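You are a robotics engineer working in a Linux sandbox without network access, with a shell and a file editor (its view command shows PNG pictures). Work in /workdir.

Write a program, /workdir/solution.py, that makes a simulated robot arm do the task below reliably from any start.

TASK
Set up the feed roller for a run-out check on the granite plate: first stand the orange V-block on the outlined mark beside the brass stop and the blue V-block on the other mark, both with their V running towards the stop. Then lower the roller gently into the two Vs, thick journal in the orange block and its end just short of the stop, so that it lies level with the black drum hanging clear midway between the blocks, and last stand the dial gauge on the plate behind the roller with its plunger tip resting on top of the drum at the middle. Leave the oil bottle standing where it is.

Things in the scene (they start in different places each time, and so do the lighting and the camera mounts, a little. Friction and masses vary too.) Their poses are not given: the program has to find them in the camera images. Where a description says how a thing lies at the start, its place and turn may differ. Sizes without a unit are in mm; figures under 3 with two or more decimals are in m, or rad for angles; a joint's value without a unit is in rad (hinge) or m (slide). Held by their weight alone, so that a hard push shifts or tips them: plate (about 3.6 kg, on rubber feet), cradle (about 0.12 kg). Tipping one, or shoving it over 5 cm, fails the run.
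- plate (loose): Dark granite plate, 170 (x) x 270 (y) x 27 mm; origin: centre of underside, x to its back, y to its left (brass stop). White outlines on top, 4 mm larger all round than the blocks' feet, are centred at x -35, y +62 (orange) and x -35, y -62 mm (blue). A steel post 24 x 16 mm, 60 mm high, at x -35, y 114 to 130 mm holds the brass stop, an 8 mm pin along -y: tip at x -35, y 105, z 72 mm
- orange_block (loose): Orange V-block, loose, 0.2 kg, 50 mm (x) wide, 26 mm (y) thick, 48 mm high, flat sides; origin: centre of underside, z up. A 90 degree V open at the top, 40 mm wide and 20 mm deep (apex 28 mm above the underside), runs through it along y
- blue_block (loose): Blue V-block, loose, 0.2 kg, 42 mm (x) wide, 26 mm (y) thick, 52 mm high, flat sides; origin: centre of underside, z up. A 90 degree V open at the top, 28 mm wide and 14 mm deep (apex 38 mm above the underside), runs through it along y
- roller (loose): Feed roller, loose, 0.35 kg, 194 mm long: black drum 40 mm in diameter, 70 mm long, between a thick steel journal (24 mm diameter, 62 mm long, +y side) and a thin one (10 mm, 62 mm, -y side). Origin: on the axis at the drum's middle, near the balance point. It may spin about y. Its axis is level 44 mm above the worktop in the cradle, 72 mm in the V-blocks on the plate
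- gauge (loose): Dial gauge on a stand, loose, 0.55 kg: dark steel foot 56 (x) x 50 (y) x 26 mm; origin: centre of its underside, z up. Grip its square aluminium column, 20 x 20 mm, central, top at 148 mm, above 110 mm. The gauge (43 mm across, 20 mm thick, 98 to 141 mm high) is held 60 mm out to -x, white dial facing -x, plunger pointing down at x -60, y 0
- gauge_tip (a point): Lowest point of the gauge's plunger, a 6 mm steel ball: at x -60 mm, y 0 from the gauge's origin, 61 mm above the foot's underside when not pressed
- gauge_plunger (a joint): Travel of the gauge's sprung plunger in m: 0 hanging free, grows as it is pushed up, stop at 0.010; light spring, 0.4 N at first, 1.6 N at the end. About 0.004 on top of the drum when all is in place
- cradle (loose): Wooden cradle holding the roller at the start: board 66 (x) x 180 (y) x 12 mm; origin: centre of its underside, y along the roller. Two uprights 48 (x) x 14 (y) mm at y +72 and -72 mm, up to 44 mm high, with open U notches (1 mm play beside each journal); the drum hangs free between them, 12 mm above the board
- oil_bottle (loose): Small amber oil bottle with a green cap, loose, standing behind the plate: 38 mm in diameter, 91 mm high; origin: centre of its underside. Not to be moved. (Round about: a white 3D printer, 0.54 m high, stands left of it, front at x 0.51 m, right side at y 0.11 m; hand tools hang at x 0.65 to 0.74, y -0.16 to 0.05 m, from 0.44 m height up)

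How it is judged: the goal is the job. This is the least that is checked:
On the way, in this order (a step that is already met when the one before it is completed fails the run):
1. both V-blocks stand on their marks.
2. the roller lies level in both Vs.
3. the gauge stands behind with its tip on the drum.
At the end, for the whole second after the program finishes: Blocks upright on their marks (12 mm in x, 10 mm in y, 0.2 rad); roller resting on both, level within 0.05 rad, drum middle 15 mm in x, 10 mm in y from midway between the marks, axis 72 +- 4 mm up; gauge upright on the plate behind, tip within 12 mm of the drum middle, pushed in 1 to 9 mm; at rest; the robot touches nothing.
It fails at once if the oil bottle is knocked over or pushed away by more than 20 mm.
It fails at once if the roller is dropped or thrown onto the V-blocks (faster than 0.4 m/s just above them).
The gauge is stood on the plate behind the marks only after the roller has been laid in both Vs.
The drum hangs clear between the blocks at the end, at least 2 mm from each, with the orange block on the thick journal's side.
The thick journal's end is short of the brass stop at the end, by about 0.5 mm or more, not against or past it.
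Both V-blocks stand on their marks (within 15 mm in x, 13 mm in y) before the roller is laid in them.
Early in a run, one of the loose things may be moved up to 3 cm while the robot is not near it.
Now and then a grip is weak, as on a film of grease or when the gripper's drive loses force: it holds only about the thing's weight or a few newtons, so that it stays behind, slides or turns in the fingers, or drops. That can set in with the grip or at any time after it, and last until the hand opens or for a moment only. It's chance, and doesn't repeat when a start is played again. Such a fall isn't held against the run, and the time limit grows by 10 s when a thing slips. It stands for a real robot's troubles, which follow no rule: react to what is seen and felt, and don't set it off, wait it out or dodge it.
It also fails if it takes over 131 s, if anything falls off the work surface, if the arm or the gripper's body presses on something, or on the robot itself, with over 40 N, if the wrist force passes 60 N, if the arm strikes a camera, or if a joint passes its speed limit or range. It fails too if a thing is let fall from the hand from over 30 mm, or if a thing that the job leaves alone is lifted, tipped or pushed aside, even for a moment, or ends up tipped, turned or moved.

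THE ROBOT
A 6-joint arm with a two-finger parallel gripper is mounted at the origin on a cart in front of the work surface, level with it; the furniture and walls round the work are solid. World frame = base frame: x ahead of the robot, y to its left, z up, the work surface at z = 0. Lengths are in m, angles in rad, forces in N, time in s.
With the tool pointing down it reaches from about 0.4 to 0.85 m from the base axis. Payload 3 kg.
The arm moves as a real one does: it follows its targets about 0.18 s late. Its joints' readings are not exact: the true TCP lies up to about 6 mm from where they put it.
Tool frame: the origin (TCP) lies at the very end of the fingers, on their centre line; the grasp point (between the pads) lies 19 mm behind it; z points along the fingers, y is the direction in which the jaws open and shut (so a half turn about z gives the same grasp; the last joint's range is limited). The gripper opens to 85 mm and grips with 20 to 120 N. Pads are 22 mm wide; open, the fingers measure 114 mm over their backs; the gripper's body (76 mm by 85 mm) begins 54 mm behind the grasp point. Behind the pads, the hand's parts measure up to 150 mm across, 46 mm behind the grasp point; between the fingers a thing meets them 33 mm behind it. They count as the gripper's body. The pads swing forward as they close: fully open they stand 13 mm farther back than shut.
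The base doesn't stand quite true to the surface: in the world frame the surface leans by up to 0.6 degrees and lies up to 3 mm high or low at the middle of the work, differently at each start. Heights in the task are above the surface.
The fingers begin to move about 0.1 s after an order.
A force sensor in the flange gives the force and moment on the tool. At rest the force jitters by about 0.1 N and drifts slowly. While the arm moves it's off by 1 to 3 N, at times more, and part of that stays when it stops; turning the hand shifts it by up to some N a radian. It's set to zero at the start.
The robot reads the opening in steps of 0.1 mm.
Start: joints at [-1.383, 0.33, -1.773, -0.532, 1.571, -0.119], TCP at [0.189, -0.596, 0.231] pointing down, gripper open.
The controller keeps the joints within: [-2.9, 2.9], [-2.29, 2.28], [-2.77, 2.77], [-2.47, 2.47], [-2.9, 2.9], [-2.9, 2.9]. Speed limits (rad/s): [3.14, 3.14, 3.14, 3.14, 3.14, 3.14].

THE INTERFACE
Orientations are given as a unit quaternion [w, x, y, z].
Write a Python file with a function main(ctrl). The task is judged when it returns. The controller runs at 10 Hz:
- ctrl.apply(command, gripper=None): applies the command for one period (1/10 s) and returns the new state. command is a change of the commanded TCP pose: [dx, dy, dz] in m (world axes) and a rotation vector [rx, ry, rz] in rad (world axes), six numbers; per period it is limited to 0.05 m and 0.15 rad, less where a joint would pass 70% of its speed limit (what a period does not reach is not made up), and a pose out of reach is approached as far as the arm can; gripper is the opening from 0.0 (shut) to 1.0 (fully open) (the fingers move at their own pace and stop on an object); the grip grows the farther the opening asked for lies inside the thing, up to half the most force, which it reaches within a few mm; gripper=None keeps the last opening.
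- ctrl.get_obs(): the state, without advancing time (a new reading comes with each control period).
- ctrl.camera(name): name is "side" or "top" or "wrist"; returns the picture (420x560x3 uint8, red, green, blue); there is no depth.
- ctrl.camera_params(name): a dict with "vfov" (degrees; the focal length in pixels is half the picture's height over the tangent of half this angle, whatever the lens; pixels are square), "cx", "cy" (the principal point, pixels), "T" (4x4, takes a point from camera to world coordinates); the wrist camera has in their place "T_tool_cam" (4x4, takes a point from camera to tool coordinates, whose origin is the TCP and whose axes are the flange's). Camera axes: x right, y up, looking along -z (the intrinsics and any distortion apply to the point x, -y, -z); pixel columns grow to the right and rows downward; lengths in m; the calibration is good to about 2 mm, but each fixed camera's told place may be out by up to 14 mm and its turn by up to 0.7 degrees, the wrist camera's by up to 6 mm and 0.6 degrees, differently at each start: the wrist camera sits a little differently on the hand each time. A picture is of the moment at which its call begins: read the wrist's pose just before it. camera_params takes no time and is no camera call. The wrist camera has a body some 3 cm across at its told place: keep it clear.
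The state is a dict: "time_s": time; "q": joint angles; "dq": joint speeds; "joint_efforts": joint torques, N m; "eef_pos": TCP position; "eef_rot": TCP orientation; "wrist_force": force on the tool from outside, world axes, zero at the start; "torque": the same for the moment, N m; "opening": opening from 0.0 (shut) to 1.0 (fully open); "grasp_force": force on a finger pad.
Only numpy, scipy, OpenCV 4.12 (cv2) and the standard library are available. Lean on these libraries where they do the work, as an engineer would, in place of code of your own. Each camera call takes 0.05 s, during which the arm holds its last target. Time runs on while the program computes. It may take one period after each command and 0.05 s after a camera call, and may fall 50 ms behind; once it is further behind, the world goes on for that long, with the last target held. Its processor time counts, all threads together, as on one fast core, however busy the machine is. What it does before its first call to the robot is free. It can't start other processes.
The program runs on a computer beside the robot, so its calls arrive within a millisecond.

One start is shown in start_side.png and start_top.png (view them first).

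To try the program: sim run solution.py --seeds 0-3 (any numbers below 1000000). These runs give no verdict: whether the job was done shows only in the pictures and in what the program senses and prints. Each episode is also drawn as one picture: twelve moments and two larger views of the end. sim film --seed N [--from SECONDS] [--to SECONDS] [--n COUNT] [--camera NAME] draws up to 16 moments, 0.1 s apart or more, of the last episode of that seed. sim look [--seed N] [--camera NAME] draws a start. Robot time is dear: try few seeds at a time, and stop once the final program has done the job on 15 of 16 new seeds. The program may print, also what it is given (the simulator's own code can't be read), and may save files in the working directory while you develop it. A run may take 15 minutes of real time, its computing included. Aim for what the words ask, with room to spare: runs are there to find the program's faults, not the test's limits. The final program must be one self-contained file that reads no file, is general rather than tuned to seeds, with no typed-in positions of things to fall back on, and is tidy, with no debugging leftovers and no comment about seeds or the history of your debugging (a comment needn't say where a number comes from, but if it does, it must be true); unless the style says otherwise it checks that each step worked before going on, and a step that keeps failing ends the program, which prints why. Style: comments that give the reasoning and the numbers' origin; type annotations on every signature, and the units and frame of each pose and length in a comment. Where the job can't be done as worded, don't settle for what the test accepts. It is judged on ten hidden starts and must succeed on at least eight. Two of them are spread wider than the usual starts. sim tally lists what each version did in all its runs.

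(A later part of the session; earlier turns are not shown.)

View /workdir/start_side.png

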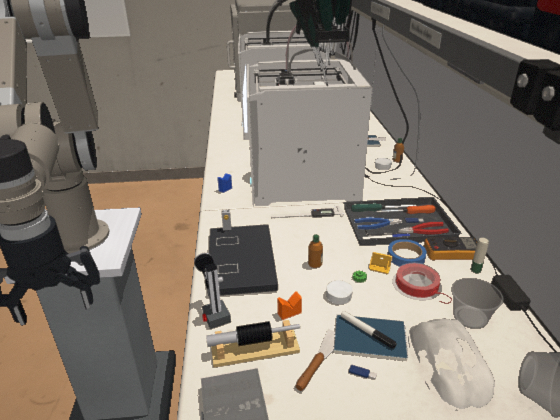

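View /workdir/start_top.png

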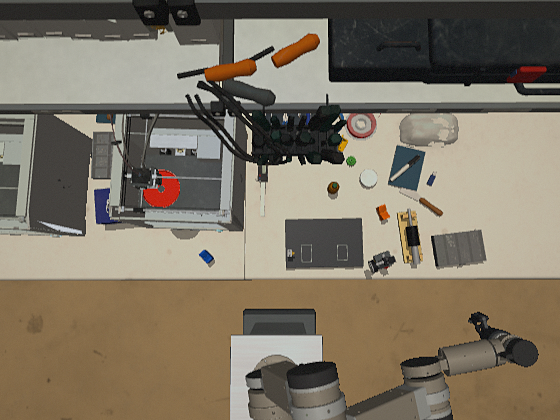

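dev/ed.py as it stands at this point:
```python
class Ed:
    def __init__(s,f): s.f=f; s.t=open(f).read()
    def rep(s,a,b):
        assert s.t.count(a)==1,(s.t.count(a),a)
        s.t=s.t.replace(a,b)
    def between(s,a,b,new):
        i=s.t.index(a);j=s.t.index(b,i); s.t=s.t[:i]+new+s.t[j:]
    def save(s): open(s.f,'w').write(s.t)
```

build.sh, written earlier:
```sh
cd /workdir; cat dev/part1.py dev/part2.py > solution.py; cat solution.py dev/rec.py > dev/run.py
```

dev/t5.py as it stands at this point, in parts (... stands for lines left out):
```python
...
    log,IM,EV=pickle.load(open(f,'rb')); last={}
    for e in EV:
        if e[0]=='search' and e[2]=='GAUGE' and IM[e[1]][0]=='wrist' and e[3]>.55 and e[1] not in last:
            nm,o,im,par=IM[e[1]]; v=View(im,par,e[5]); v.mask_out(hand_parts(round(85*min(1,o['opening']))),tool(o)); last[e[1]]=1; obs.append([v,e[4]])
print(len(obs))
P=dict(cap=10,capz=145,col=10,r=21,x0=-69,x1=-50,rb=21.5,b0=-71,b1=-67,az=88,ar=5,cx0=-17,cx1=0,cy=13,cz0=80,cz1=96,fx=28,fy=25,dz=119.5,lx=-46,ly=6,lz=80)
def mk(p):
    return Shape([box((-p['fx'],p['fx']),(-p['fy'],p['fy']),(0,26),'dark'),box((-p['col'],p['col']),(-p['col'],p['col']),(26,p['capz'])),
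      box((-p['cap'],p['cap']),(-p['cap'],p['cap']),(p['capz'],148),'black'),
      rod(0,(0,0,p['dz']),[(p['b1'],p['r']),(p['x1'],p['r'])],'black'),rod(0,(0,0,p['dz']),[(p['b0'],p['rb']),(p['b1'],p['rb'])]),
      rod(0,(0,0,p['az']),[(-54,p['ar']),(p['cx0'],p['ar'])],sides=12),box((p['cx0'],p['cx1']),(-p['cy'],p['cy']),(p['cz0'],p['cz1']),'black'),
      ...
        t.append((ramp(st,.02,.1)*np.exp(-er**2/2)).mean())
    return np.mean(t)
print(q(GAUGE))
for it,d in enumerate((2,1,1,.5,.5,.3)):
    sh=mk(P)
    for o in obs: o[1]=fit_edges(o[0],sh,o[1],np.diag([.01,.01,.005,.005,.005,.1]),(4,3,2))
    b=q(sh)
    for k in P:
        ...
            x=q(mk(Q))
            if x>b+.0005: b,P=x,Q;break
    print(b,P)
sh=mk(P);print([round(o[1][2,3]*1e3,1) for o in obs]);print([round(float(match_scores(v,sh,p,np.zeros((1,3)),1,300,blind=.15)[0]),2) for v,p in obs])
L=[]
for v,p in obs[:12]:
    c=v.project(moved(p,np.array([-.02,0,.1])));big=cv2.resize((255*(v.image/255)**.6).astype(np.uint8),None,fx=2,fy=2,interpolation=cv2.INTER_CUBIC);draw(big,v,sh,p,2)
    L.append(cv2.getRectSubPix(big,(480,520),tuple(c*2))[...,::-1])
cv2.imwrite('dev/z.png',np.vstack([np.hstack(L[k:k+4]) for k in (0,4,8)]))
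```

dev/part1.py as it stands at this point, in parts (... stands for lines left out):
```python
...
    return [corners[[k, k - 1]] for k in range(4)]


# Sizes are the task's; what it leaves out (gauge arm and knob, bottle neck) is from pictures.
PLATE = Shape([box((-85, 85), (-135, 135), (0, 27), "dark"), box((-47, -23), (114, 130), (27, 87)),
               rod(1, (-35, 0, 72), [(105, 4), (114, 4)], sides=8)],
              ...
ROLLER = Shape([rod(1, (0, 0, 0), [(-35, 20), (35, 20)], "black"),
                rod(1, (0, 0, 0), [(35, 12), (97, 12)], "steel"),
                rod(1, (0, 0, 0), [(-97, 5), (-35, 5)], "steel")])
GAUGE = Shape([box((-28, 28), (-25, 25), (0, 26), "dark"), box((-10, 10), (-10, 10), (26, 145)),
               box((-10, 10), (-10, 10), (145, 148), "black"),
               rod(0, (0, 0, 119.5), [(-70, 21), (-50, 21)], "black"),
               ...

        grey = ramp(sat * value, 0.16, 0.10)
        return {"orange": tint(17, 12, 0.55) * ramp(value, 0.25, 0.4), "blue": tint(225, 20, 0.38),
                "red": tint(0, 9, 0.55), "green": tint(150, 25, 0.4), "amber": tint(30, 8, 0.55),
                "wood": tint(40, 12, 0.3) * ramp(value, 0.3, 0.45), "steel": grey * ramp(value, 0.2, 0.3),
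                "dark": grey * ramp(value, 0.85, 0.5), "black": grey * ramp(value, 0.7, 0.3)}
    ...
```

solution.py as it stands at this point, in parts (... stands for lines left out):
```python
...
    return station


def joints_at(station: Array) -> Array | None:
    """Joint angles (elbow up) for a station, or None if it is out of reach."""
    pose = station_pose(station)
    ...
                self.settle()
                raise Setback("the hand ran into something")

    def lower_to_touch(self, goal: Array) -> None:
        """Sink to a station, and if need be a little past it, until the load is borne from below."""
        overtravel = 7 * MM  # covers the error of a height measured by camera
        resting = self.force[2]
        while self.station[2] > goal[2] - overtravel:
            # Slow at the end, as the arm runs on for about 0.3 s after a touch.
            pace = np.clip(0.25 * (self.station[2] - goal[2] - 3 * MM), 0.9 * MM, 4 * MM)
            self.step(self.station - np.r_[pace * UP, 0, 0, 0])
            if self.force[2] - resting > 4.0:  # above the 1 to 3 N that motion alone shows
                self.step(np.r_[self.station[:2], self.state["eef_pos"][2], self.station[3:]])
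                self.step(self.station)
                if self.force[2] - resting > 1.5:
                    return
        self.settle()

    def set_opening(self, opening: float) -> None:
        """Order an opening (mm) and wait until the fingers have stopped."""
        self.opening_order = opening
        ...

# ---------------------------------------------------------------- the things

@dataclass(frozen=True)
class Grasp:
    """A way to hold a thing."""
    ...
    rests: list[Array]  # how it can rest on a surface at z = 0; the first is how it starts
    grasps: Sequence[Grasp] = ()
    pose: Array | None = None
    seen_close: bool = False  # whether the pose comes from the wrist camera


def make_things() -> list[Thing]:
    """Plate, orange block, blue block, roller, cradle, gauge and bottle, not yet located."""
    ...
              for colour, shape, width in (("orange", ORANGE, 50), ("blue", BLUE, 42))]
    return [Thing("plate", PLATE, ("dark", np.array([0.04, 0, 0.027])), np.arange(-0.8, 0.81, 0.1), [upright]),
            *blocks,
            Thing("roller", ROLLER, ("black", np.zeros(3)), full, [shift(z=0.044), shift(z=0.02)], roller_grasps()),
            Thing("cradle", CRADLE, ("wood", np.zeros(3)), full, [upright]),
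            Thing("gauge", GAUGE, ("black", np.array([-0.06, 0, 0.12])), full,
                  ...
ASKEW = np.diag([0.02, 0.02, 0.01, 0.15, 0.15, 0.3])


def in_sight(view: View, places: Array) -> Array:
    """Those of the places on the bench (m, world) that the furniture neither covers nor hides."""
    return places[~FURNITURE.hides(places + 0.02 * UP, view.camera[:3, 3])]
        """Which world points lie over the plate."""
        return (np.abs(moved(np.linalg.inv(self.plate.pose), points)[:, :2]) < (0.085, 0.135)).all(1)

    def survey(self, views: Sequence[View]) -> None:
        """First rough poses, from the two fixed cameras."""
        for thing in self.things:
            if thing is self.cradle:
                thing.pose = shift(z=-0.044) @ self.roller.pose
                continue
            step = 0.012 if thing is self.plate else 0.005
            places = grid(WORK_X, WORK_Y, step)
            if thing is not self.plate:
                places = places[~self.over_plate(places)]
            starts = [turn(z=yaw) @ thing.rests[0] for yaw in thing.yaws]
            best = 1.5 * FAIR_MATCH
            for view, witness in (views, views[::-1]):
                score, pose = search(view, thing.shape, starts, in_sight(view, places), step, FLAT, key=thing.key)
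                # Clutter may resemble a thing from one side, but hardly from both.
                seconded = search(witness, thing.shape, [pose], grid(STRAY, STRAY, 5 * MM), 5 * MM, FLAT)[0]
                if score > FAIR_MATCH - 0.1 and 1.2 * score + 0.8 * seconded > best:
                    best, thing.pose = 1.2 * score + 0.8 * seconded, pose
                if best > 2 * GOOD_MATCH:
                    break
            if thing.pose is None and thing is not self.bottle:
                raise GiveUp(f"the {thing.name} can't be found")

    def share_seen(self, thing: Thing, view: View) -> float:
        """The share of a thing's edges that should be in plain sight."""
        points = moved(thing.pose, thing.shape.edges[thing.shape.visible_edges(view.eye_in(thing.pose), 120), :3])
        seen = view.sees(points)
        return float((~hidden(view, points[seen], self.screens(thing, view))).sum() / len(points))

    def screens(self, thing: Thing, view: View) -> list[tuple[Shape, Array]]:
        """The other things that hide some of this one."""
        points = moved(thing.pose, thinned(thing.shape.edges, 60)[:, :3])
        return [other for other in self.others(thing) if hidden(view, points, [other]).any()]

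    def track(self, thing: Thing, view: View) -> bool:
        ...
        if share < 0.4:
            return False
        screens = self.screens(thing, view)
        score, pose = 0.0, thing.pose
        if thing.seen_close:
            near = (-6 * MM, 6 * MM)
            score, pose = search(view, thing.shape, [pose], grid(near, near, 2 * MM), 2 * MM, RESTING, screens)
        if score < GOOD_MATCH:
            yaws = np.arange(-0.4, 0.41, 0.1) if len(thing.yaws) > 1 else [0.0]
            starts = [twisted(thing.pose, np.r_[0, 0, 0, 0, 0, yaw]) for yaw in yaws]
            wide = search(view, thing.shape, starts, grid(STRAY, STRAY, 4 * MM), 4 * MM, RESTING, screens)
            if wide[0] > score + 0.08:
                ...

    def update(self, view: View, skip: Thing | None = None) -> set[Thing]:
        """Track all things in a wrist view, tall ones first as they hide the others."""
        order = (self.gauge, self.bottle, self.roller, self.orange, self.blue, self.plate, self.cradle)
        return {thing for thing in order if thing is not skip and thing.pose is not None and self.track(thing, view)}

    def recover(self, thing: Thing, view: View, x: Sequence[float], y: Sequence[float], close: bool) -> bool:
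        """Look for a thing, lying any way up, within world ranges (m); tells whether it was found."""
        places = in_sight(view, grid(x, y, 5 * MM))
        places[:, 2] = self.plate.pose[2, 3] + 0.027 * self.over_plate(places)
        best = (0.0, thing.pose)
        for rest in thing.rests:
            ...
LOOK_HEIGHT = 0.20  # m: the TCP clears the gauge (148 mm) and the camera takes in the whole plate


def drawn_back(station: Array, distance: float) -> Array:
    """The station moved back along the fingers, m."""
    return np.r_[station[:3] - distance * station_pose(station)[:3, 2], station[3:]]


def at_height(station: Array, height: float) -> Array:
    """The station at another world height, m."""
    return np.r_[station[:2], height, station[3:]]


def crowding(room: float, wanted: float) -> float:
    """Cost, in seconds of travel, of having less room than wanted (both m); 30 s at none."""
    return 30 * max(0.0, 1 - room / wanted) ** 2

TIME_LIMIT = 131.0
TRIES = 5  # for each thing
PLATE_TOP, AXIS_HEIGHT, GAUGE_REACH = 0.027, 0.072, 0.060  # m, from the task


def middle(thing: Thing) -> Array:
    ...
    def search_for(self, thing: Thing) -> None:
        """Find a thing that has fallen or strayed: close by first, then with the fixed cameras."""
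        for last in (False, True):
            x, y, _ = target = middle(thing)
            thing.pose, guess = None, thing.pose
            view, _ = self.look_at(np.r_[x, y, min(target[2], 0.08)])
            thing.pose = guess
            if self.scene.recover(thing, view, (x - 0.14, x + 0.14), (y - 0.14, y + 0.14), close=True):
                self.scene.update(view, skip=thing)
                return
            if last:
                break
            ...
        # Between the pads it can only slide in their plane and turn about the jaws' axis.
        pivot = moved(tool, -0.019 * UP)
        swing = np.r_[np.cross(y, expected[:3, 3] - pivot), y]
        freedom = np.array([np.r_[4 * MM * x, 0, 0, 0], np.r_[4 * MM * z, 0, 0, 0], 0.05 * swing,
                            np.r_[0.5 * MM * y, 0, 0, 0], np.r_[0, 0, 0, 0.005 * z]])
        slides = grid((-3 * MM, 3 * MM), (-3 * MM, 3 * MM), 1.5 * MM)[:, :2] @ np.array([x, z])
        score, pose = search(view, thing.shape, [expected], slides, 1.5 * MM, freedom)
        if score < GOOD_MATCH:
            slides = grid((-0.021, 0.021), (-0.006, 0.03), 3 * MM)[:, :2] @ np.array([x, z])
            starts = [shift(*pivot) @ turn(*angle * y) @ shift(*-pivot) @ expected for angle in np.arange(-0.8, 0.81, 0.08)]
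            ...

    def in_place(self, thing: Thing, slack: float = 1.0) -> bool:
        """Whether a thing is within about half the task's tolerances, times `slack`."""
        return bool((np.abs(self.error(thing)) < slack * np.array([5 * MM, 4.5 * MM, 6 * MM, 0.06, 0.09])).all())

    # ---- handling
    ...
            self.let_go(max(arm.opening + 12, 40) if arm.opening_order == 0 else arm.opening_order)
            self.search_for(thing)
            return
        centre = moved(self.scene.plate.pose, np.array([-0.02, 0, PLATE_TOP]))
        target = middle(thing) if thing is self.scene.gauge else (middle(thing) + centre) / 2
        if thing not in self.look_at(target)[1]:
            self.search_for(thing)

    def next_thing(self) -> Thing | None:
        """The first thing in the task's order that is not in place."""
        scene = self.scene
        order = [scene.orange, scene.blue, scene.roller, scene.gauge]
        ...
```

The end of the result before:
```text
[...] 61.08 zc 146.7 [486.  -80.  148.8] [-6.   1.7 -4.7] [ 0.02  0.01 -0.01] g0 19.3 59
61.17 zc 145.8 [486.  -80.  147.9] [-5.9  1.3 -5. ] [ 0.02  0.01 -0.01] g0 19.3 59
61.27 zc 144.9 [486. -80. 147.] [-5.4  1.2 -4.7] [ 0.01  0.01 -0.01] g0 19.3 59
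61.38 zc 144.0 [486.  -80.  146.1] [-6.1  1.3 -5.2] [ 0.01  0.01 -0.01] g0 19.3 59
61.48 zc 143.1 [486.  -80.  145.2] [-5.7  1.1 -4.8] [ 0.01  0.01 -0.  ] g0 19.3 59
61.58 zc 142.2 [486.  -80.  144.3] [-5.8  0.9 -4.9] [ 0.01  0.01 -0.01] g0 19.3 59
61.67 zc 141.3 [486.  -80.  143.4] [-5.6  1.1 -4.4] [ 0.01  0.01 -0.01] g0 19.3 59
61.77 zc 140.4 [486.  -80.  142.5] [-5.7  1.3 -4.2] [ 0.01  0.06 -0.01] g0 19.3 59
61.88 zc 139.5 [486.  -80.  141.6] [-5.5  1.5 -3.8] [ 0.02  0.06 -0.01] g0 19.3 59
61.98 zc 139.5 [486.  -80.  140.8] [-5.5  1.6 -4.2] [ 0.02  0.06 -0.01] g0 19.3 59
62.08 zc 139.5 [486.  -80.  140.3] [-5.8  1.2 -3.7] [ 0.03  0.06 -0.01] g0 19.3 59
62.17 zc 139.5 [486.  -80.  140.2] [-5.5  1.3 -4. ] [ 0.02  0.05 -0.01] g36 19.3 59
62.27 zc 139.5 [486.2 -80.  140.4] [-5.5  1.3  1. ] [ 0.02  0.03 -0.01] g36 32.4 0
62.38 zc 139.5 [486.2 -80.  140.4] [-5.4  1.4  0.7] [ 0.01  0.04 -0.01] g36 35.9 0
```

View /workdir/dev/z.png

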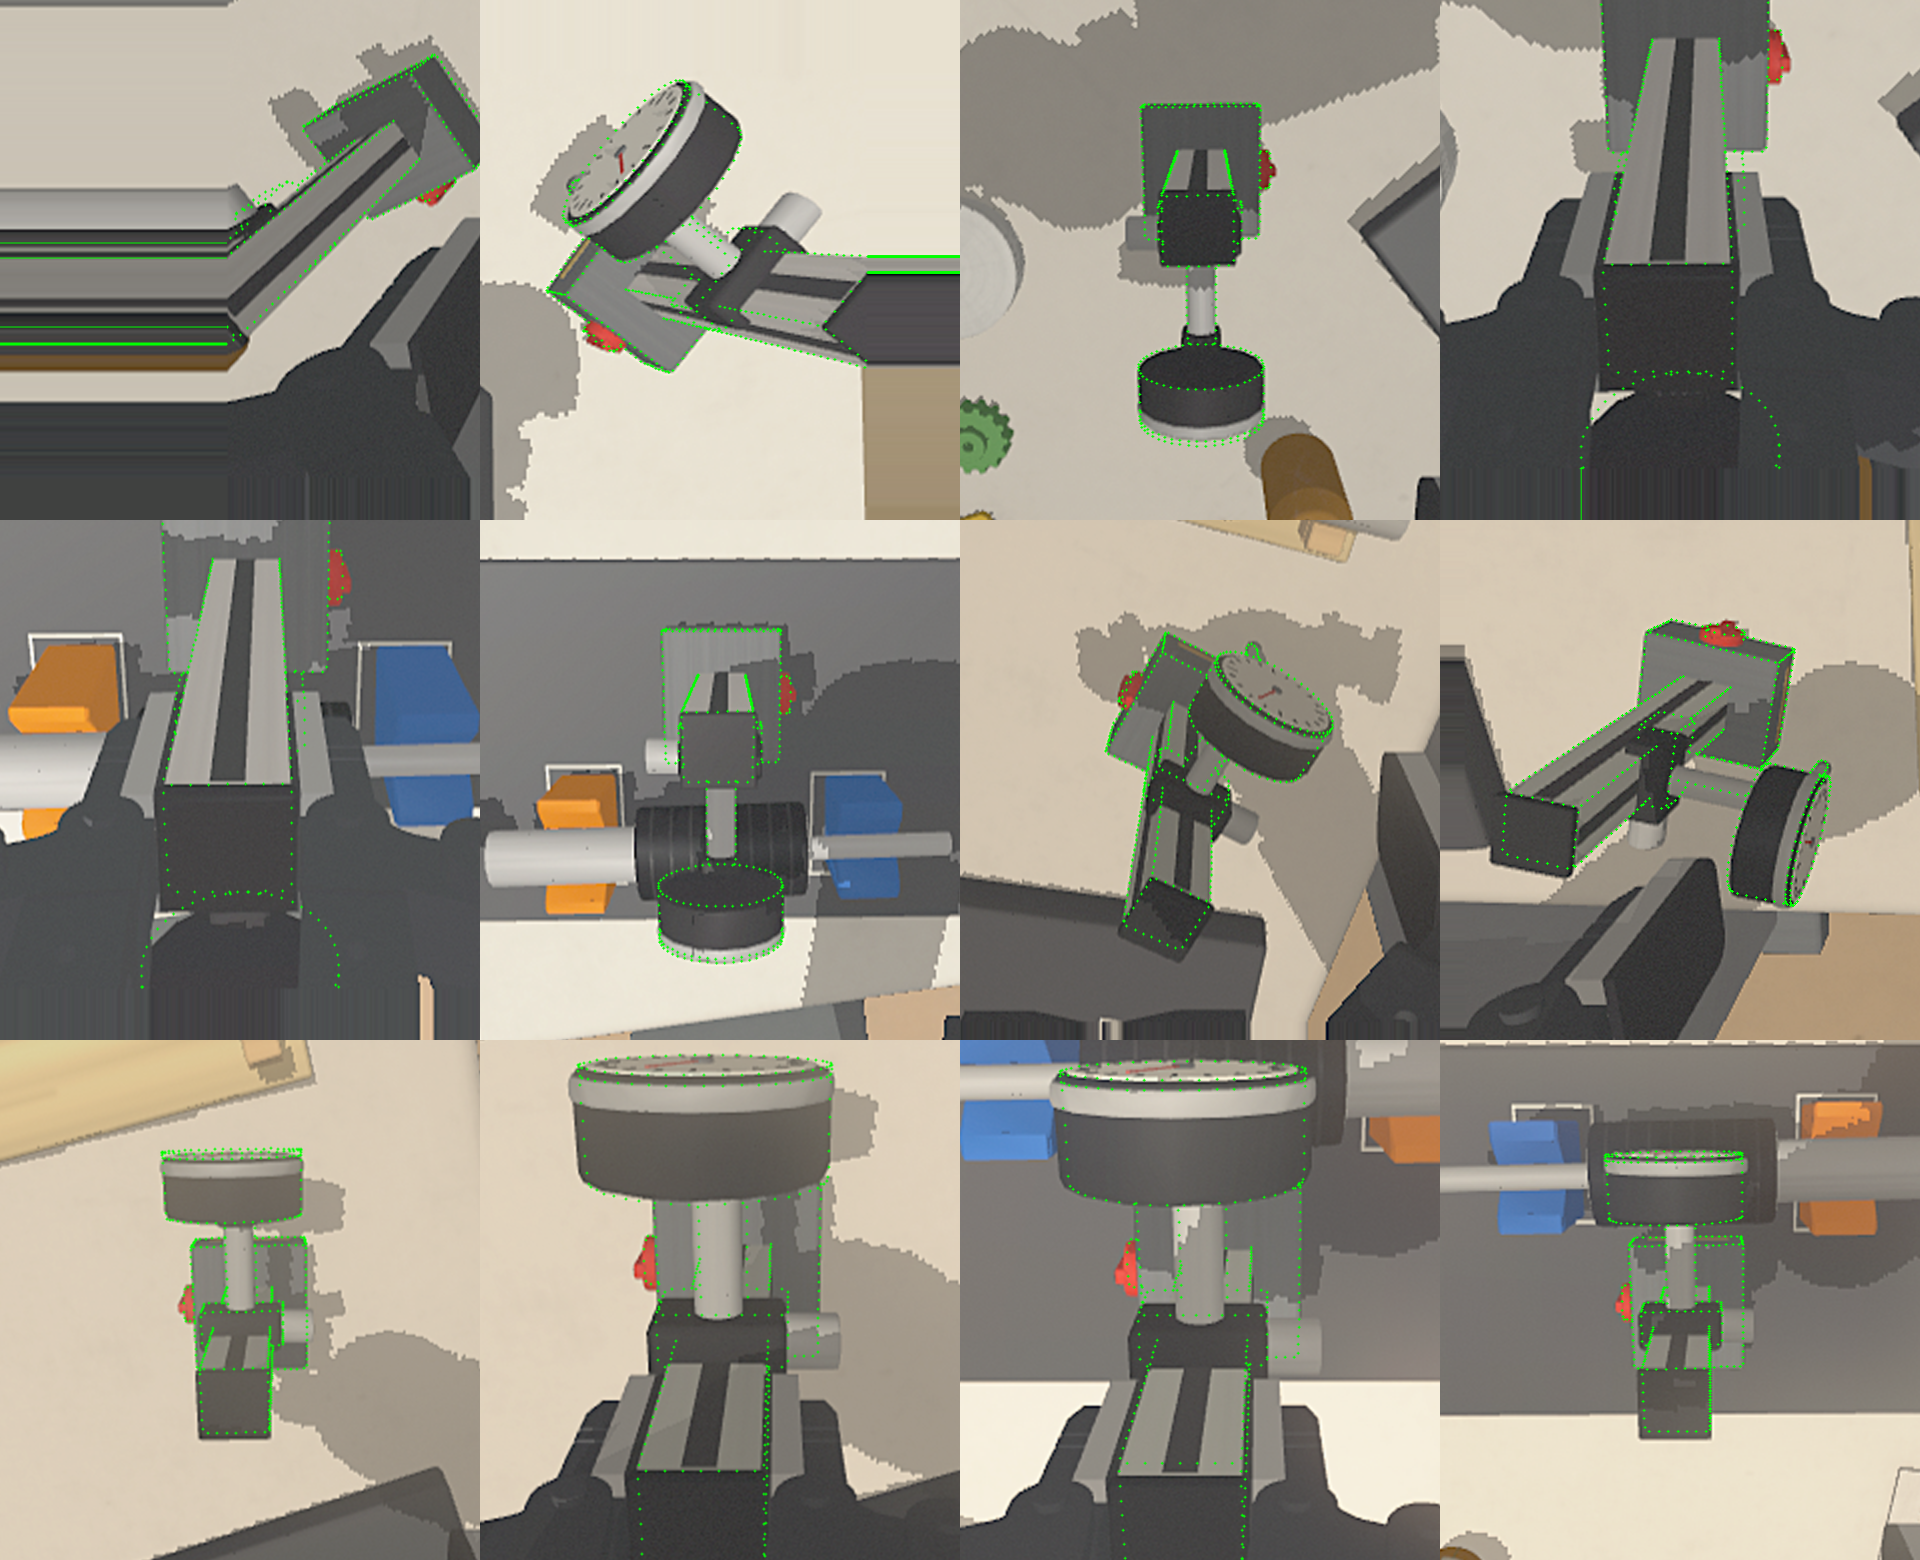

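```bash
cd /workdir; python3 - <<'E'
s=open('dev/t5.py').read()
s=s.replace("last[e[1]]=1; obs.append([v,e[4]])","""last[e[1]]=1
            if o['opening']<.9: continue
            p=e[4].copy(); pl=[x[4] for x in EV if x[0]=='search' and x[2]=='PLATE' and x[3]>.8][-1]; ro=[x[4] for x in EV if x[0]=='search' and x[2]=='ROLLER' and x[1]>2][0]
            w=np.clip((p[1,3]-pl[1,3])/(ro[1,3]-pl[1,3]),-1,1)
            z=pl[2,3]+.027 if p[2,3]>.015 else pl[2,3]*(1-w)+w*(ro[2,3]-.044)
            d=p[:3,3]+.07*UP-v.camera[:3,3]; p[:3,3]+=d*(z-p[2,3])/d[2]; obs.append([v,p])""")
s=s.replace("r=21,","r=20,").replace("b0=-71,b1=-67","b0=-70,b1=-66").replace("[.01,.01,.005,.005,.005,.1]","[.01,.01,.0001,.003,.003,.1]").replace("cap=10,capz=145","cap=10.3,capz=146").replace("(2,1,1,.5,.5,.3)","(1,1,.5,.5,.5,.3)").replace("cx0=-17,cx1=0,cy=13,cz0=80,cz1=96","cx0=-16,cx1=-3,cy=14,cz0=80,cz1=96").replace("ar=5,","ar=5.5,")
s=s.replace("sh=mk(P);print([round(o[1][2,3]*1e3,1) for o in obs]);","sh=mk(P);print([round(float(fit_edges(v,sh,p,RESTING,(6,6,4,3,2))[2,3]-p[2,3])*1e3,1) for v,p in obs]);")
s=s.replace("cv2.imwrite","L+=[L[0]]*12;cv2.imwrite")
open('dev/t5.py','w').write(s)
E
OMP_NUM_THREADS=1 python3 dev/t5.py
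```

View /workdir/dev/z.png

```text
11
0.5190870519575722
0.6077376851981047 {'cap': 10.3, 'capz': 145, 'col': 10, 'r': 20, 'x0': -69, 'x1': -51, 'rb': 20.5, 'b0': -69, 'b1': -65, 'az': 88, 'ar': 5.5, 'cx0': -16, 'cx1': -3, 'cy': 14, 'cz0': 80, 'cz1': 97, 'fx': 28, 'fy': 25, 'dz': 119.5, 'lx': -46, 'ly': 6, 'lz': 80}
0.6359424811929218 {'cap': 10.3, 'capz': 145, 'col': 10, 'r': 21, 'x0': -69, 'x1': -51, 'rb': 20.5, 'b0': -69, 'b1': -64, 'az': 88, 'ar': 5.5, 'cx0': -16, 'cx1': -3, 'cy': 14, 'cz0': 81, 'cz1': 98, 'fx': 28, 'fy': 25, 'dz': 119.5, 'lx': -46, 'ly': 6, 'lz': 80}
0.6572776518720164 {'cap': 10.8, 'capz': 145.5, 'col': 10, 'r': 21, 'x0': -69, 'x1': -51.5, 'rb': 20.5, 'b0': -69, 'b1': -64, 'az': 88, 'ar': 5.5, 'cx0': -16, 'cx1': -2.5, 'cy': 14, 'cz0': 81, 'cz1': 98, 'fx': 28, 'fy': 25, 'dz': 119.5, 'lx': -46, 'ly': 6, 'lz': 80}
0.6665700870964211 {'cap': 10.8, 'capz': 146.0, 'col': 10, 'r': 21, 'x0': -69, 'x1': -51.5, 'rb': 20.5, 'b0': -69, 'b1': -64, 'az': 88, 'ar': 5.5, 'cx0': -16, 'cx1': -2.5, 'cy': 14, 'cz0': 81, 'cz1': 98.5, 'fx': 28, 'fy': 25, 'dz': 119.5, 'lx': -46, 'ly': 6, 'lz': 80}
0.6691573194954028 {'cap': 10.8, 'capz': 146.5, 'col': 10, 'r': 21, 'x0': -69, 'x1': -51.5, 'rb': 20.5, 'b0': -69, 'b1': -64, 'az': 88, 'ar': 5.5, 'cx0': -16, 'cx1': -2.5, 'cy': 14, 'cz0': 81, 'cz1': 98.5, 'fx': 28, 'fy': 25, 'dz': 119.5, 'lx': -46, 'ly': 6, 'lz': 80}
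0.670975673400858 {'cap': 10.8, 'capz': 146.5, 'col': 10, 'r': 21, 'x0': -69, 'x1': -51.5, 'rb': 20.5, 'b0': -69, 'b1': -64.3, 'az': 88, 'ar': 5.5, 'cx0': -16, 'cx1': -2.5, 'cy': 14, 'cz0': 81, 'cz1': 98.5, 'fx': 28, 'fy': 25, 'dz': 119.5, 'lx': -46, 'ly': 6, 'lz': 80}
[-0.4, -1.2, 0.4, 0.2, -0.4, -1.1, 0.5, -1.5, 1.7, 0.1, 0.6]
[0.82, 0.79, 0.9, 0.84, 0.8, 0.82, 0.85, 0.82, 0.91, 0.85, 0.83]
```

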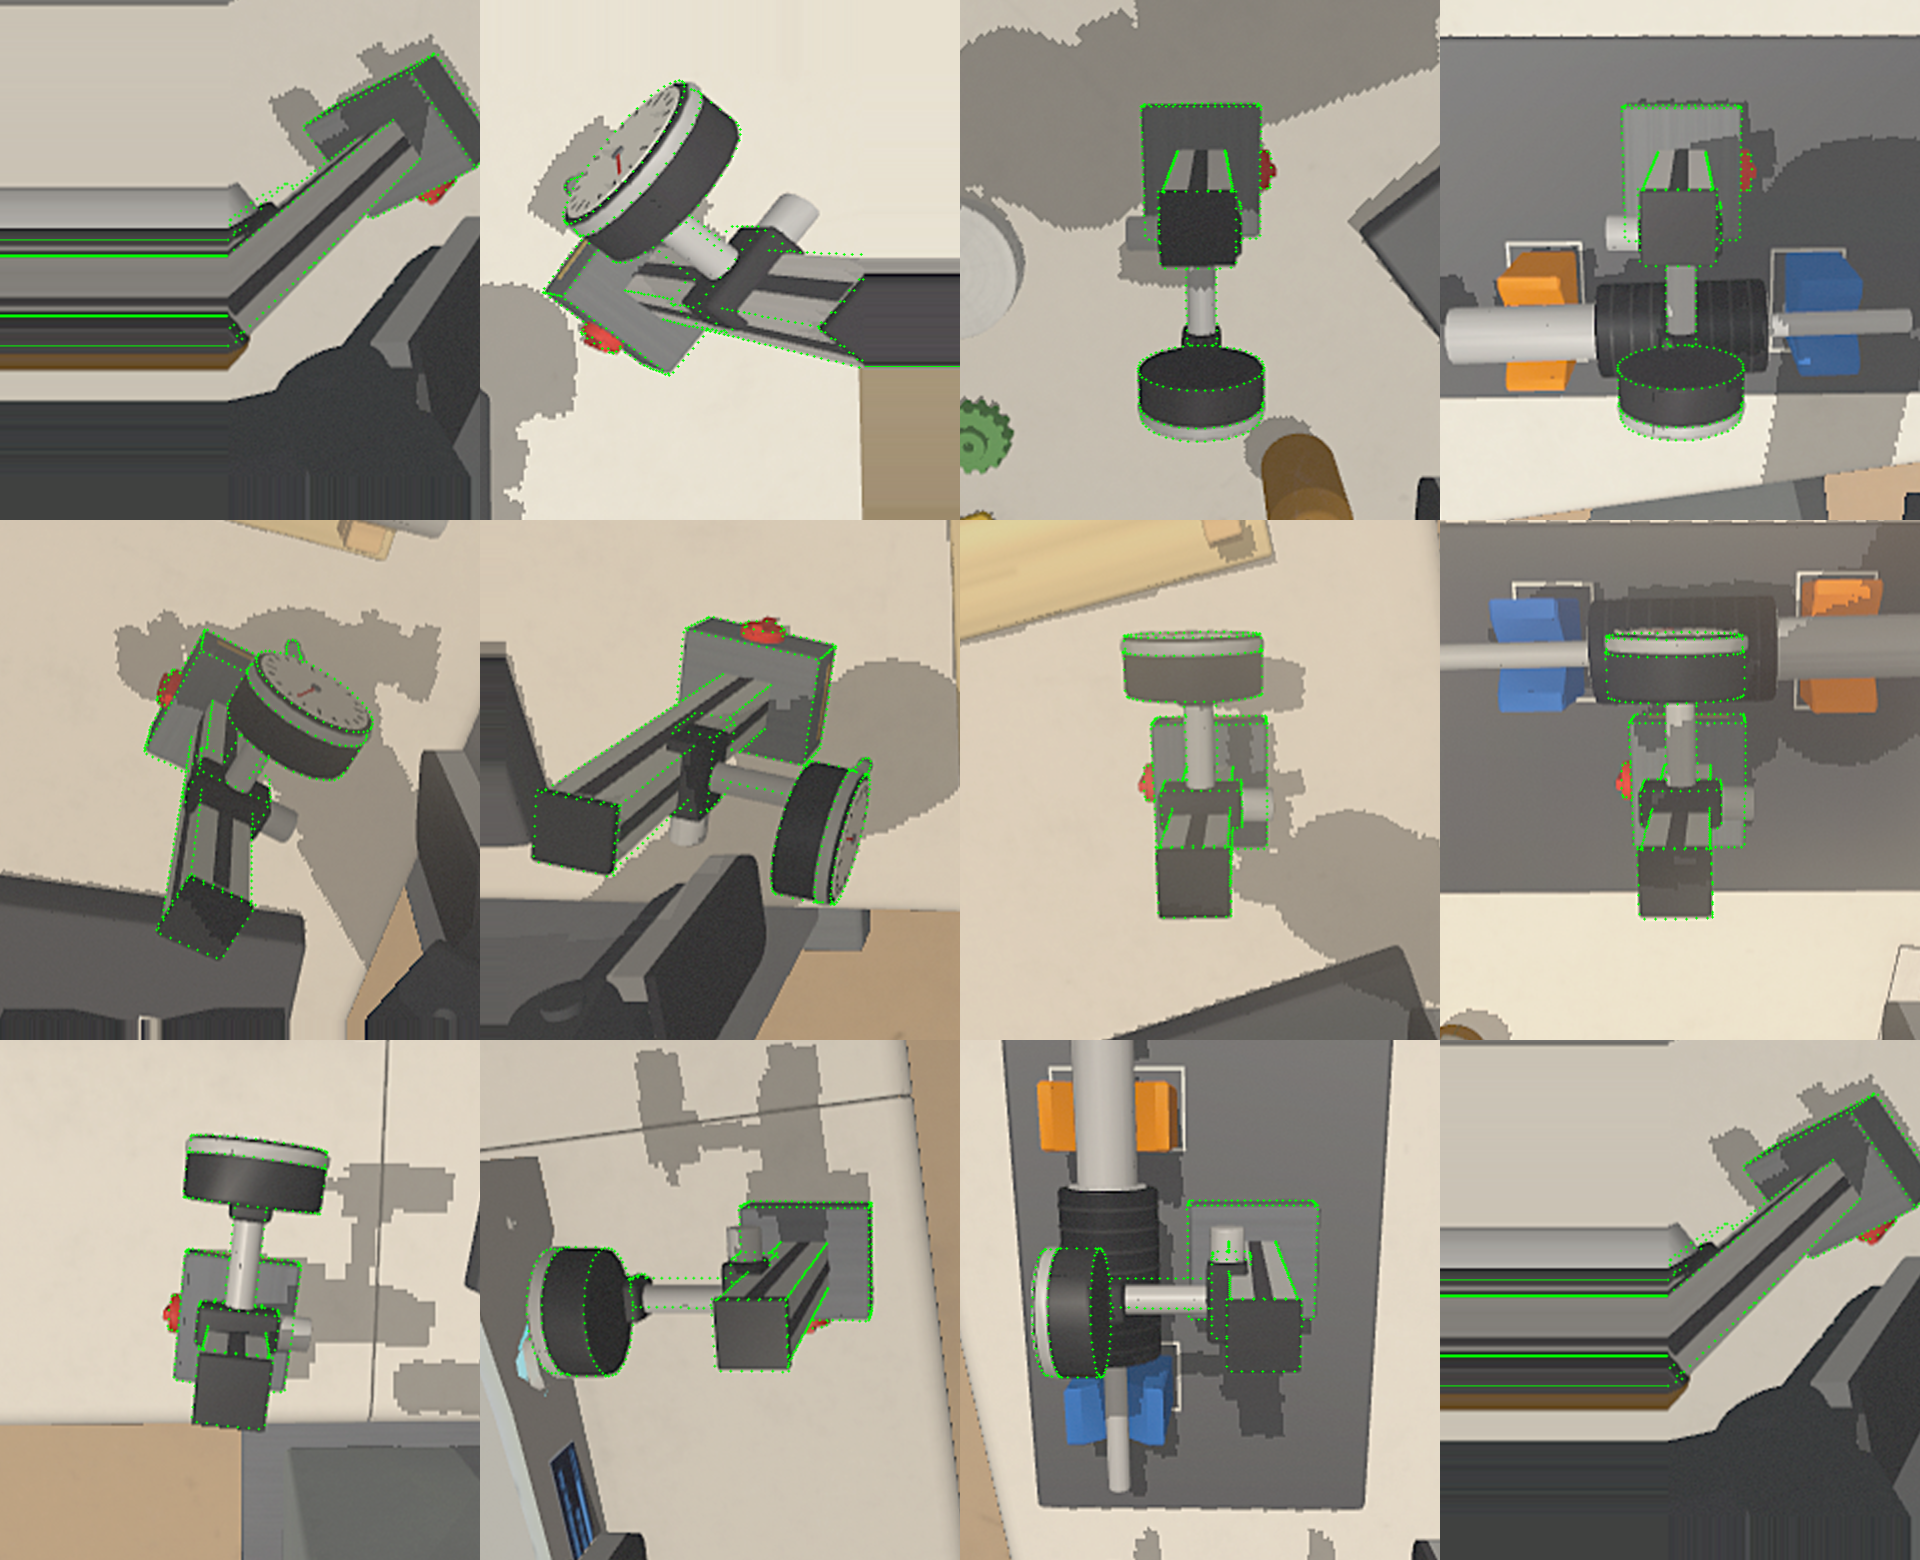

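```bash
cd /workdir; python3 - <<'E'
import sys;sys.path.insert(0,'dev')
from ed import Ed
e=Ed('dev/part1.py')
e.between('GAUGE = Shape','CRADLE =','''GAUGE = Shape([box((-28, 28), (-25, 25), (0, 26), "dark"),  # foot
               box((-10, 10), (-10, 10), (26, 146)),  # column
               box((-10.7, 10.7), (-10.7, 10.7), (146, 148), "black"),  # its cap
               box((-16, -3), (-14, 14), (84, 100), "black"),  # clamp
               rod(0, (0, 0, 92), [(-54, 5.3), (-16, 5.3)], sides=12),  # arm
               rod(0, (0, 0, 119.5), [(-64.3, 20.8), (-51.5, 20.8)], "black"),  # dial's case
               rod(0, (0, 0, 119.5), [(-69, 20.8), (-64.3, 21.3)]),  # its bezel
               rod(2, (-60, 0, 0), [(61, 2), (99, 4)], sides=8),  # plunger
               rod(1, (0, 0, 13), [(-30, 8), (-25, 8)], "red", sides=12)])  # knob
''')
e.rep('(gauge arm and knob, bottle neck)',"(the gauge's details, the bottle's neck)")
e.rep('"green": tint(150, 25, 0.4), "amber": tint(30, 8, 0.55)','"green": tint(150, 30, 0.25), "amber": tint(27, 12, 0.33)')
e.save()
e=Ed('dev/part2.py')
e.between('    def lower_to_touch','    def set_opening','''    def lower_to_touch(self, goal: Array) -> None:
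        """Sink to a station, and if need be a little past it, until the load is borne from below."""
        overtravel = 6 * MM  # covers the error of a height measured by camera
        resting = self.force[2]
        while self.station[2] > goal[2] - overtravel:
            # The arm is stiff (some 25 N per mm) and runs on after a touch, hence 5 mm/s at the end.
            pace = np.clip(0.3 * (self.station[2] - goal[2] - 2 * MM), 0.5 * MM, 6 * MM)
            self.step(self.station - np.r_[pace * UP, 0, 0, 0])
            if self.force[2] - resting > 3.5:  # above the 1 to 3 N that motion alone shows
                self.step(at_height(self.station, self.state["eef_pos"][2] + 0.3 * MM))
                if self.force[2] - resting > 1.5:
                    return
        self.settle()

''')
e.between('def drawn_back','def crowding','')
e.rep('def joints_at','''def drawn_back(station: Array, distance: float) -> Array:
    """The station moved back along the fingers, m."""
    return np.r_[station[:3] - distance * station_pose(station)[:3, 2], station[3:]]


def at_height(station: Array, height: float) -> Array:
    """The station at another world height, m."""
    return np.r_[station[:2], height, station[3:]]


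def joints_at''')
e.between('    def survey(','    def share_seen','''    def survey(self, views: Sequence[View]) -> None:
        """First rough poses, from the two fixed cameras."""
        starts = [turn(z=yaw) for yaw in self.plate.yaws]
        found = [search(view, PLATE, starts, in_sight(view, grid(WORK_X, WORK_Y, 0.012)), 0.012, FLAT, key=self.plate.key)
                 for view in views]
        if max(score for score, _ in found) < FAIR_MATCH:
            raise GiveUp("the plate can't be found")
        self.plate.pose = max(found, key=lambda item: item[0])[1]
        if np.linalg.norm(twist(found[0][1], found[1][1])[:3]) < 0.08:
            # Both cameras are told a little wrong; they are made to agree on the mean of their plates.
            self.plate.pose = twisted(found[0][1], twist(found[0][1], found[1][1]) / 2)
            for view, (_, pose) in zip(views, found):
                view.camera = self.plate.pose @ np.linalg.inv(pose) @ view.camera
        for thing in (self.orange, self.blue, self.roller, self.gauge, self.bottle):
            places = grid(WORK_X, WORK_Y, 5 * MM)
            places = places[~self.over_plate(places)]
            starts = [turn(z=yaw) @ thing.rests[0] for yaw in thing.yaws]
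            best = 1.5 * FAIR_MATCH
            for view, witness in (views, views[::-1]):
                score, pose = search(view, thing.shape, starts, in_sight(view, places), 5 * MM, FLAT, key=thing.key)
                # Clutter may resemble a thing from one side, but hardly from both.
                near = grid((-0.025, 0.025), (-0.025, 0.025), 5 * MM)
                total = 1.2 * score + 0.8 * search(witness, thing.shape, [pose], near, 5 * MM, FLAT)[0]
                if score > FAIR_MATCH - 0.1 and total > best:
                    best, thing.pose = total, pose
                if best > 2 * GOOD_MATCH:
                    break
            if thing.pose is None and thing is not self.bottle:  # a hidden bottle is left to the wrist camera
                raise GiveUp(f"the {thing.name} can't be found")
            thing.home = thing.pose
        self.cradle.pose = shift(z=-CRADLE_HEIGHT) @ self.roller.pose

''')
e.rep('''        score, pose = 0.0, thing.pose
''','''        score, pose = 0.0, levelled(thing.pose)
''')
e.rep('twisted(thing.pose, np.r_[0, 0, 0, 0, 0, yaw])','twisted(levelled(thing.pose), np.r_[0, 0, 0, 0, 0, yaw])')
e.rep('''def in_sight(''','''def levelled(pose: Array) -> Array:
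    """The pose with a small lean taken out, so that errors of lean don't add up from look to look."""
    axis = pose[:3, np.abs(pose[2, :3]).argmax()]
    lean = np.cross(axis * np.sign(axis[2]), UP)
    return twisted(pose, np.r_[0, 0, 0, lean]) if np.linalg.norm(lean) < 0.06 else pose


def in_sight(''')
e.rep('''        order = (self.gauge, self.bottle''','''        if self.bottle.pose is None:
            self.recover(self.bottle, view, (WORK_X[0], WORK_X[1] + 0.06), WORK_Y, close=True)
        order = (self.gauge, self.bottle''')
e.rep('''    seen_close: bool = False  # whether the pose comes from the wrist camera
''','''    seen_close: bool = False  # whether the pose comes from the wrist camera
    home: Array | None = None  # its pose at the start
''')
e.rep('shift(z=0.044), shift(z=0.02)','shift(z=CRADLE_HEIGHT), shift(z=0.02)')
e.rep('PLATE_TOP, AXIS_HEIGHT, GAUGE_REACH = 0.027, 0.072, 0.060  # m, from the task\n','')
e.rep('''@dataclass(frozen=True)''','''# From the task, m: heights above the bench, and how far out the gauge holds its tip.
PLATE_TOP, CRADLE_HEIGHT, AXIS_HEIGHT, GAUGE_REACH = 0.027, 0.044, 0.072, 0.060


@dataclass(frozen=True)''')
e.rep('+ 0.027 * self.over','+ PLATE_TOP * self.over')
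e.between('''        freedom = np.array([np.r_[4 * MM * x''','        if score < GOOD_MATCH:\n            slides','''        freedom = np.array([np.r_[4 * MM * x, 0, 0, 0], np.r_[3 * MM * z, 0, 0, 0], np.r_[0.5 * MM * y, 0, 0, 0],
                            np.r_[0, 0, 0, 0.005 * z], 0.05 * swing])
        slides = grid((-3 * MM, 3 * MM), (-3 * MM, 3 * MM), 1.5 * MM)[:, :2] @ np.array([x, z])
        score, pose = search(view, thing.shape, [expected], slides, 1.5 * MM, freedom)
        if np.linalg.norm(twist(expected, pose)[3:]) < 0.04:  # within the noise: it has not turned
            score, pose = search(view, thing.shape, [expected], slides, 1.5 * MM, freedom[:-1])
''')
e.rep('[5 * MM, 4.5 * MM, 6 * MM, 0.06, 0.09]','[5 * MM, 4.5 * MM, 4 * MM, 0.04, 0.09]')
e.between('    def next_thing','def main','''    def next_move(self) -> tuple[Thing, Callable[[], list[Array]]] | None:
        """The thing to move next and its goals, or None when the job is done."""
        scene = self.scene
        # Short of time, or once a later thing is set up, only a real fault is worth another try.
        hurried = self.arm.state["time_s"] > TIME_LIMIT - 35
        wrong = [thing for thing, later in ((scene.orange, scene.roller), (scene.blue, scene.roller),
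                                            (scene.roller, scene.gauge), (scene.gauge, None))
                 if not self.in_place(thing, 1.6 if hurried or (later and self.in_place(later, 1.6)) else 1.0)]
        if not wrong:
            return None
        on_plate = [thing for thing in scene.things if thing.grasps and scene.over_plate(middle(thing)[None])[0]]
        # After a mishap, later things are first taken off the plate, to keep the task's order.
        if wrong[0] is not scene.gauge and scene.gauge in on_plate:
            return scene.gauge, lambda: [scene.gauge.home]
        if wrong[0] in (scene.orange, scene.blue) and scene.roller in on_plate:
            return scene.roller, lambda: [scene.cradle.pose @ shift(z=CRADLE_HEIGHT)]
        thing = scene.blue if scene.blue in wrong and scene.blue in on_plate else wrong[0]
        return thing, lambda: self.goals(thing)

    def run(self) -> None:
        """Find the things, then move whichever is next until all are in place."""
        arm, scene = self.arm, self.scene
        arm.calibrate_mount()
        scene.survey([arm.fixed_view("top"), arm.fixed_view("side")])
        for thing in (scene.roller, scene.bottle):
            if thing.pose is not None and not thing.seen_close:
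                self.look_at(middle(thing))
        self.locate(scene.plate, 0.0)
        tries = dict.fromkeys(scene.things, 0)
        while move := self.next_move():
            thing, goals = move
            tries[thing] += 1
            if tries[thing] > TRIES:
                raise GiveUp(f"the {thing.name} is not in place after {TRIES} tries")
            try:
                self.put(thing, goals)
            except Setback as setback:
                self.report(f"{thing.name}: {setback}")
                continue
            x, y, z, lean, skew = self.error(thing)
            self.report(f"{thing.name} is off its place by x {x / MM:.1f}, y {y / MM:.1f}, z {z / MM:.1f} mm, "
                        f"lean {lean:.3f}, turn {skew:.3f} rad")
        self.report("done: blocks, roller and gauge are in place")


''')
e.between('''        centre = moved(self.scene.plate.pose''','    def next_move','''        target = middle(thing)
        if thing is not self.scene.gauge and self.scene.over_plate(target[None])[0]:
            target = (target + moved(self.scene.plate.pose, np.array([-0.02, 0, PLATE_TOP]))) / 2  # both marks in view
        if thing not in self.look_at(target)[1]:
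            self.search_for(thing)

''')
e.save()
E
sh dev/build.sh; OMP_NUM_THREADS=1 python3 dev/t4.py | cut -c1-250
```

```text
0.00021301837846671168 886
0 1.2s 0.49,-0.10 0.41,-0.31 0.39,0.26 0.46,-0.43 0.46,-0.43 0.59,-0.30 0.67,-0.16 | w50 c0.5 0.0/0.0 h43 n2 0.07,0.01s | w26 c0.0 0.0/0.0 h90 n3 0.20,0.17s | w40 c0.3 0.0/0.0 h70 n2 0.12,0.12s | w20 c0.0 0.0/0.0 h46 n3 0.08,0.06s
1 1.1s 0.47,-0.08 0.42,0.16 0.63,-0.25 0.52,-0.45 0.52,-0.45 0.47,-0.33 0.68,-0.19 | w50 c1.7 0.0/0.1 h102 n3 0.16,0.13s | w42 c0.5 0.0/0.0 h43 n2 0.05,0.01s | w40 c1.7 0.0/0.0 h139 n2 0.13,0.13s | w20 c0.0 0.0/0.0 h46 n3 0.05,0.04s
2 1.3s 0.48,-0.11 0.43,-0.34 0.53,-0.32 0.50,-0.43 0.50,-0.43 0.39,0.14 0.64,-0.22 | w50 c0.5 0.0/0.0 h43 n2 0.05,0.01s | w26 c0.0 0.0/0.0 h43 n2 0.04,0.01s | w40 c0.3 0.0/0.0 h70 n2 0.12,0.12s | w20 c1.0 0.0/0.0 h107 n3 0.20,0.21s
3 1.2s 0.48,-0.15 0.63,-0.30 0.56,-0.41 0.49,-0.48 0.49,-0.48 0.42,0.18 0.71,-0.23 | w50 c0.5 0.0/0.0 h43 n2 0.05,0.01s | w26 c0.0 0.0/0.0 h43 n2 0.04,0.01s | w40 c0.3 0.0/0.0 h70 n2 0.11,0.11s | w20 c0.0 0.0/0.0 h107 n3 0.24,0.25s
4 1.2s 0.46,-0.17 0.41,0.14 0.61,-0.28 0.46,-0.49 0.46,-0.49 0.47,-0.39 0.68,-0.23 | w50 c0.5 0.0/0.0 h102 n3 0.18,0.15s | w26 c0.0 0.0/0.0 h43 n2 0.04,0.01s | w40 c0.3 0.0/0.0 h113 n3 0.11,0.11s | w20 c0.0 0.0/0.0 h46 n3 0.07,0.06s
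5 1.2s 0.56,-0.10 0.39,0.23 0.40,-0.26 0.48,-0.39 0.48,-0.39 0.62,-0.30 0.72,-0.21 | w50 c0.5 0.0/0.0 h72 n3 0.19,0.16s | w26 c0.0 0.0/0.0 h43 n2 0.04,0.01s | w40 c0.3 0.0/0.0 h70 n3 0.13,0.13s | w20 c0.0 0.0/0.0 h107 n3 0.28,0.30s
6 1.1s 0.50,-0.08 0.57,-0.38 0.63,-0.26 0.49,-0.48 0.49,-0.48 0.45,0.20 0.72,-0.23 | w50 c0.5 0.0/0.0 h43 n2 0.05,0.01s | w26 c0.0 0.0/0.0 h43 n2 0.04,0.01s | w40 c0.3 0.0/0.0 h70 n2 0.13,0.13s | w20 c2.0 16.8/0.0 h107 n3 0.23,0.23s
7 1.1s 0.51,-0.12 0.60,-0.31 0.49,-0.31 0.51,-0.47 0.51,-0.47 0.41,0.30 0.67,-0.13 | w50 c0.5 0.0/0.0 h43 n2 0.05,0.01s | w26 c0.0 0.0/0.0 h43 n2 0.04,0.01s | w40 c0.3 0.0/0.0 h70 n2 0.12,0.11s | w20 c0.0 0.0/0.0 h107 n3 0.26,0.27s
8 1.2s 0.51,-0.13 0.39,-0.28 0.60,-0.39 0.48,-0.47 0.48,-0.47 0.44,0.25 0.67,-0.20 | w50 c0.5 0.0/0.0 h43 n2 0.05,0.01s | w26 c0.0 0.0/0.0 h43 n2 0.04,0.01s | w40 c0.3 0.0/0.0 h70 n2 0.12,0.13s | w20 c1.0 0.0/0.0 h107 n3 0.25,0.25s
9 1.1s 0.44,-0.09 0.38,-0.39 0.55,-0.36 0.46,-0.49 0.46,-0.49 0.41,0.20 0.67,-0.21 | w50 c0.5 0.0/0.6 h43 n2 0.05,0.01s | w42 c0.5 0.0/0.0 h43 n2 0.05,0.01s | w40 c0.3 0.0/0.0 h70 n2 0.12,0.12s | w20 c0.0 0.0/0.0 h107 n3 0.19,0.20s
10 1.2s 0.51,-0.09 0.44,-0.29 0.54,-0.31 0.45,-0.44 0.45,-0.44 0.39,0.23 0.67,-0.18 | w50 c0.5 0.0/0.0 h43 n2 0.05,0.02s | w26 c0.0 0.0/0.0 h43 n2 0.04,0.01s | w40 c0.3 0.0/0.0 h70 n2 0.13,0.13s | w20 c0.0 0.0/0.0 h107 n3 0.21,0.22s
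11 1.4s 0.47,-0.13 0.54,-0.38 0.41,0.15 0.45,-0.49 0.45,-0.49 0.46,-0.33 0.62,-0.22 | w50 c0.5 0.0/0.0 h43 n3 0.09,0.06s | w26 c0.0 0.0/0.0 h90 n3 0.16,0.12s | w40 c0.3 0.0/0.0 h139 n2 0.12,0.12s | w20 c0.0 0.0/0.0 h46 n3 0.07,0.06s
12 1.2s 0.52,-0.14 0.39,0.17 0.60,-0.36 0.48,-0.48 0.48,-0.48 0.48,-0.35 0.70,-0.19 | w50 c0.5 0.0/0.0 h43 n3 0.13,0.10s | w26 c0.0 0.0/0.0 h43 n3 0.05,0.02s | w40 c1.5 6.0/0.0 h139 n2 0.15,0.13s | w20 c0.0 0.0/0.0 h46 n3 0.09,0.08s
13 1.2s 0.48,-0.13 0.56,-0.38 0.39,0.13 0.48,-0.48 0.48,-0.48 0.47,-0.36 0.67,-0.23 | w50 c1.7 0.0/0.0 h75 n3 0.16,0.11s | w26 c0.0 0.2/0.0 h102 n2 0.13,0.09s | w40 c0.3 0.0/0.0 h139 n2 0.12,0.11s | w20 c0.0 0.0/0.0 h46 n3 0.08,0.07s
14 1.3s 0.49,-0.08 0.45,-0.34 0.54,-0.34 0.48,-0.48 0.48,-0.48 0.43,0.25 0.63,-0.13 | w50 c0.5 0.0/0.0 h43 n2 0.05,0.01s | w26 c0.0 0.0/0.0 h43 n2 0.05,0.01s | w40 c0.3 0.0/0.0 h70 n2 0.12,0.12s | w20 c1.0 1.1/0.5 h107 n3 0.26,0.27s
15 1.2s 0.48,-0.12 0.45,-0.32 0.45,0.21 0.51,-0.49 0.51,-0.49 0.64,-0.28 0.69,-0.23 | w50 c0.5 0.0/0.0 h43 n2 0.05,0.01s | no grasp has room | w40 c0.3 0.0/0.0 h70 n2 0.12,0.12s | w20 c0.0 0.0/0.0 h46 n2 0.02,0.01s
16 1.1s 0.54,-0.10 0.56,-0.39 0.68,-0.25 0.53,-0.30 0.53,-0.30 0.46,0.18 NONE | w50 c0.5 0.0/0.0 h79 n2 0.14,0.11s | w26 c0.0 0.0/0.0 h43 n2 0.04,0.01s | w40 c0.3 0.0/0.0 h70 n2 0.12,0.12s | no grasp has room
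17 1.0s 0.51,-0.09 0.60,-0.39 0.40,0.19 0.51,-0.45 0.51,-0.45 0.46,-0.30 0.66,-0.18 | w50 c0.5 0.0/0.0 h47 n3 0.13,0.09s | w26 c0.0 0.0/0.0 h43 n3 0.11,0.08s | w40 c0.3 0.0/0.0 h70 n3 0.11,0.11s | w20 c0.0 0.0/0.0 h46 n3 0.07,0.07s
18 1.1s 0.49,-0.07 0.56,-0.41 0.42,0.23 0.49,-0.48 0.49,-0.48 0.47,-0.33 0.63,-0.20 | w50 c3.7 0.0/0.0 h106 n3 0.25,0.17s | w42 c0.5 0.0/0.0 h102 n3 0.20,0.16s | w40 c0.3 0.0/0.0 h139 n2 0.12,0.12s | w20 c1.0 0.0/0.0 h94 n3 0.13,0.13s
19 1.2s 0.46,-0.11 0.39,0.23 0.66,-0.26 0.52,-0.34 0.52,-0.34 0.40,-0.39 NONE | w50 c0.5 0.0/0.0 h102 n3 0.15,0.12s | w26 c0.0 0.0/0.0 h43 n2 0.04,0.01s | w40 c0.3 0.0/0.0 h70 n2 0.10,0.10s | w20 c1.0 0.0/0.0 h59 n3 0.13,0.13s
20 1.5s 0.50,-0.13 0.53,-0.31 0.65,-0.25 0.48,-0.43 0.48,-0.43 0.39,0.26 0.70,-0.18 | w50 c0.5 0.0/0.0 h43 n2 0.05,0.01s | w26 c0.0 0.0/0.0 h43 n2 0.04,0.01s | w40 c0.3 0.0/0.0 h70 n2 0.11,0.11s | w20 c0.0 0.0/0.0 h107 n3 0.18,0.18s
21 4.2s 0.51,-0.11 0.57,-0.34 0.47,-0.34 0.50,-0.53 0.50,-0.53 0.39,0.22 NONE | w50 c0.5 0.0/0.0 h43 n2 0.05,0.01s | w26 c0.0 0.0/0.0 h43 n2 0.04,0.01s | w40 c0.3 0.0/0.0 h70 n2 0.12,0.11s | w20 c0.0 0.0/0.0 h107 n3 0.17,0.17s
22 1.2s 0.48,-0.14 0.40,-0.33 0.37,0.20 0.53,-0.43 0.53,-0.43 0.66,-0.24 0.74,-0.20 | w50 c0.5 0.0/0.0 h43 n2 0.05,0.01s | w42 c0.5 0.0/0.0 h102 n3 0.16,0.13s | w40 c0.3 0.0/0.0 h70 n2 0.11,0.11s | w20 c0.0 0.0/0.0 h46 n3 0.09,0.08s
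23 1.3s 0.46,-0.10 0.56,-0.30 0.41,0.16 0.46,-0.44 0.46,-0.44 0.46,-0.32 0.66,-0.11 | w50 c0.5 0.0/0.0 h43 n2 0.05,0.01s | w26 c0.0 0.0/0.0 h90 n3 0.15,0.12s | w40 c0.3 0.0/0.0 h139 n2 0.11,0.11s | w20 c0.0 0.0/0.0 h46 n3 0.07,0.05s
```

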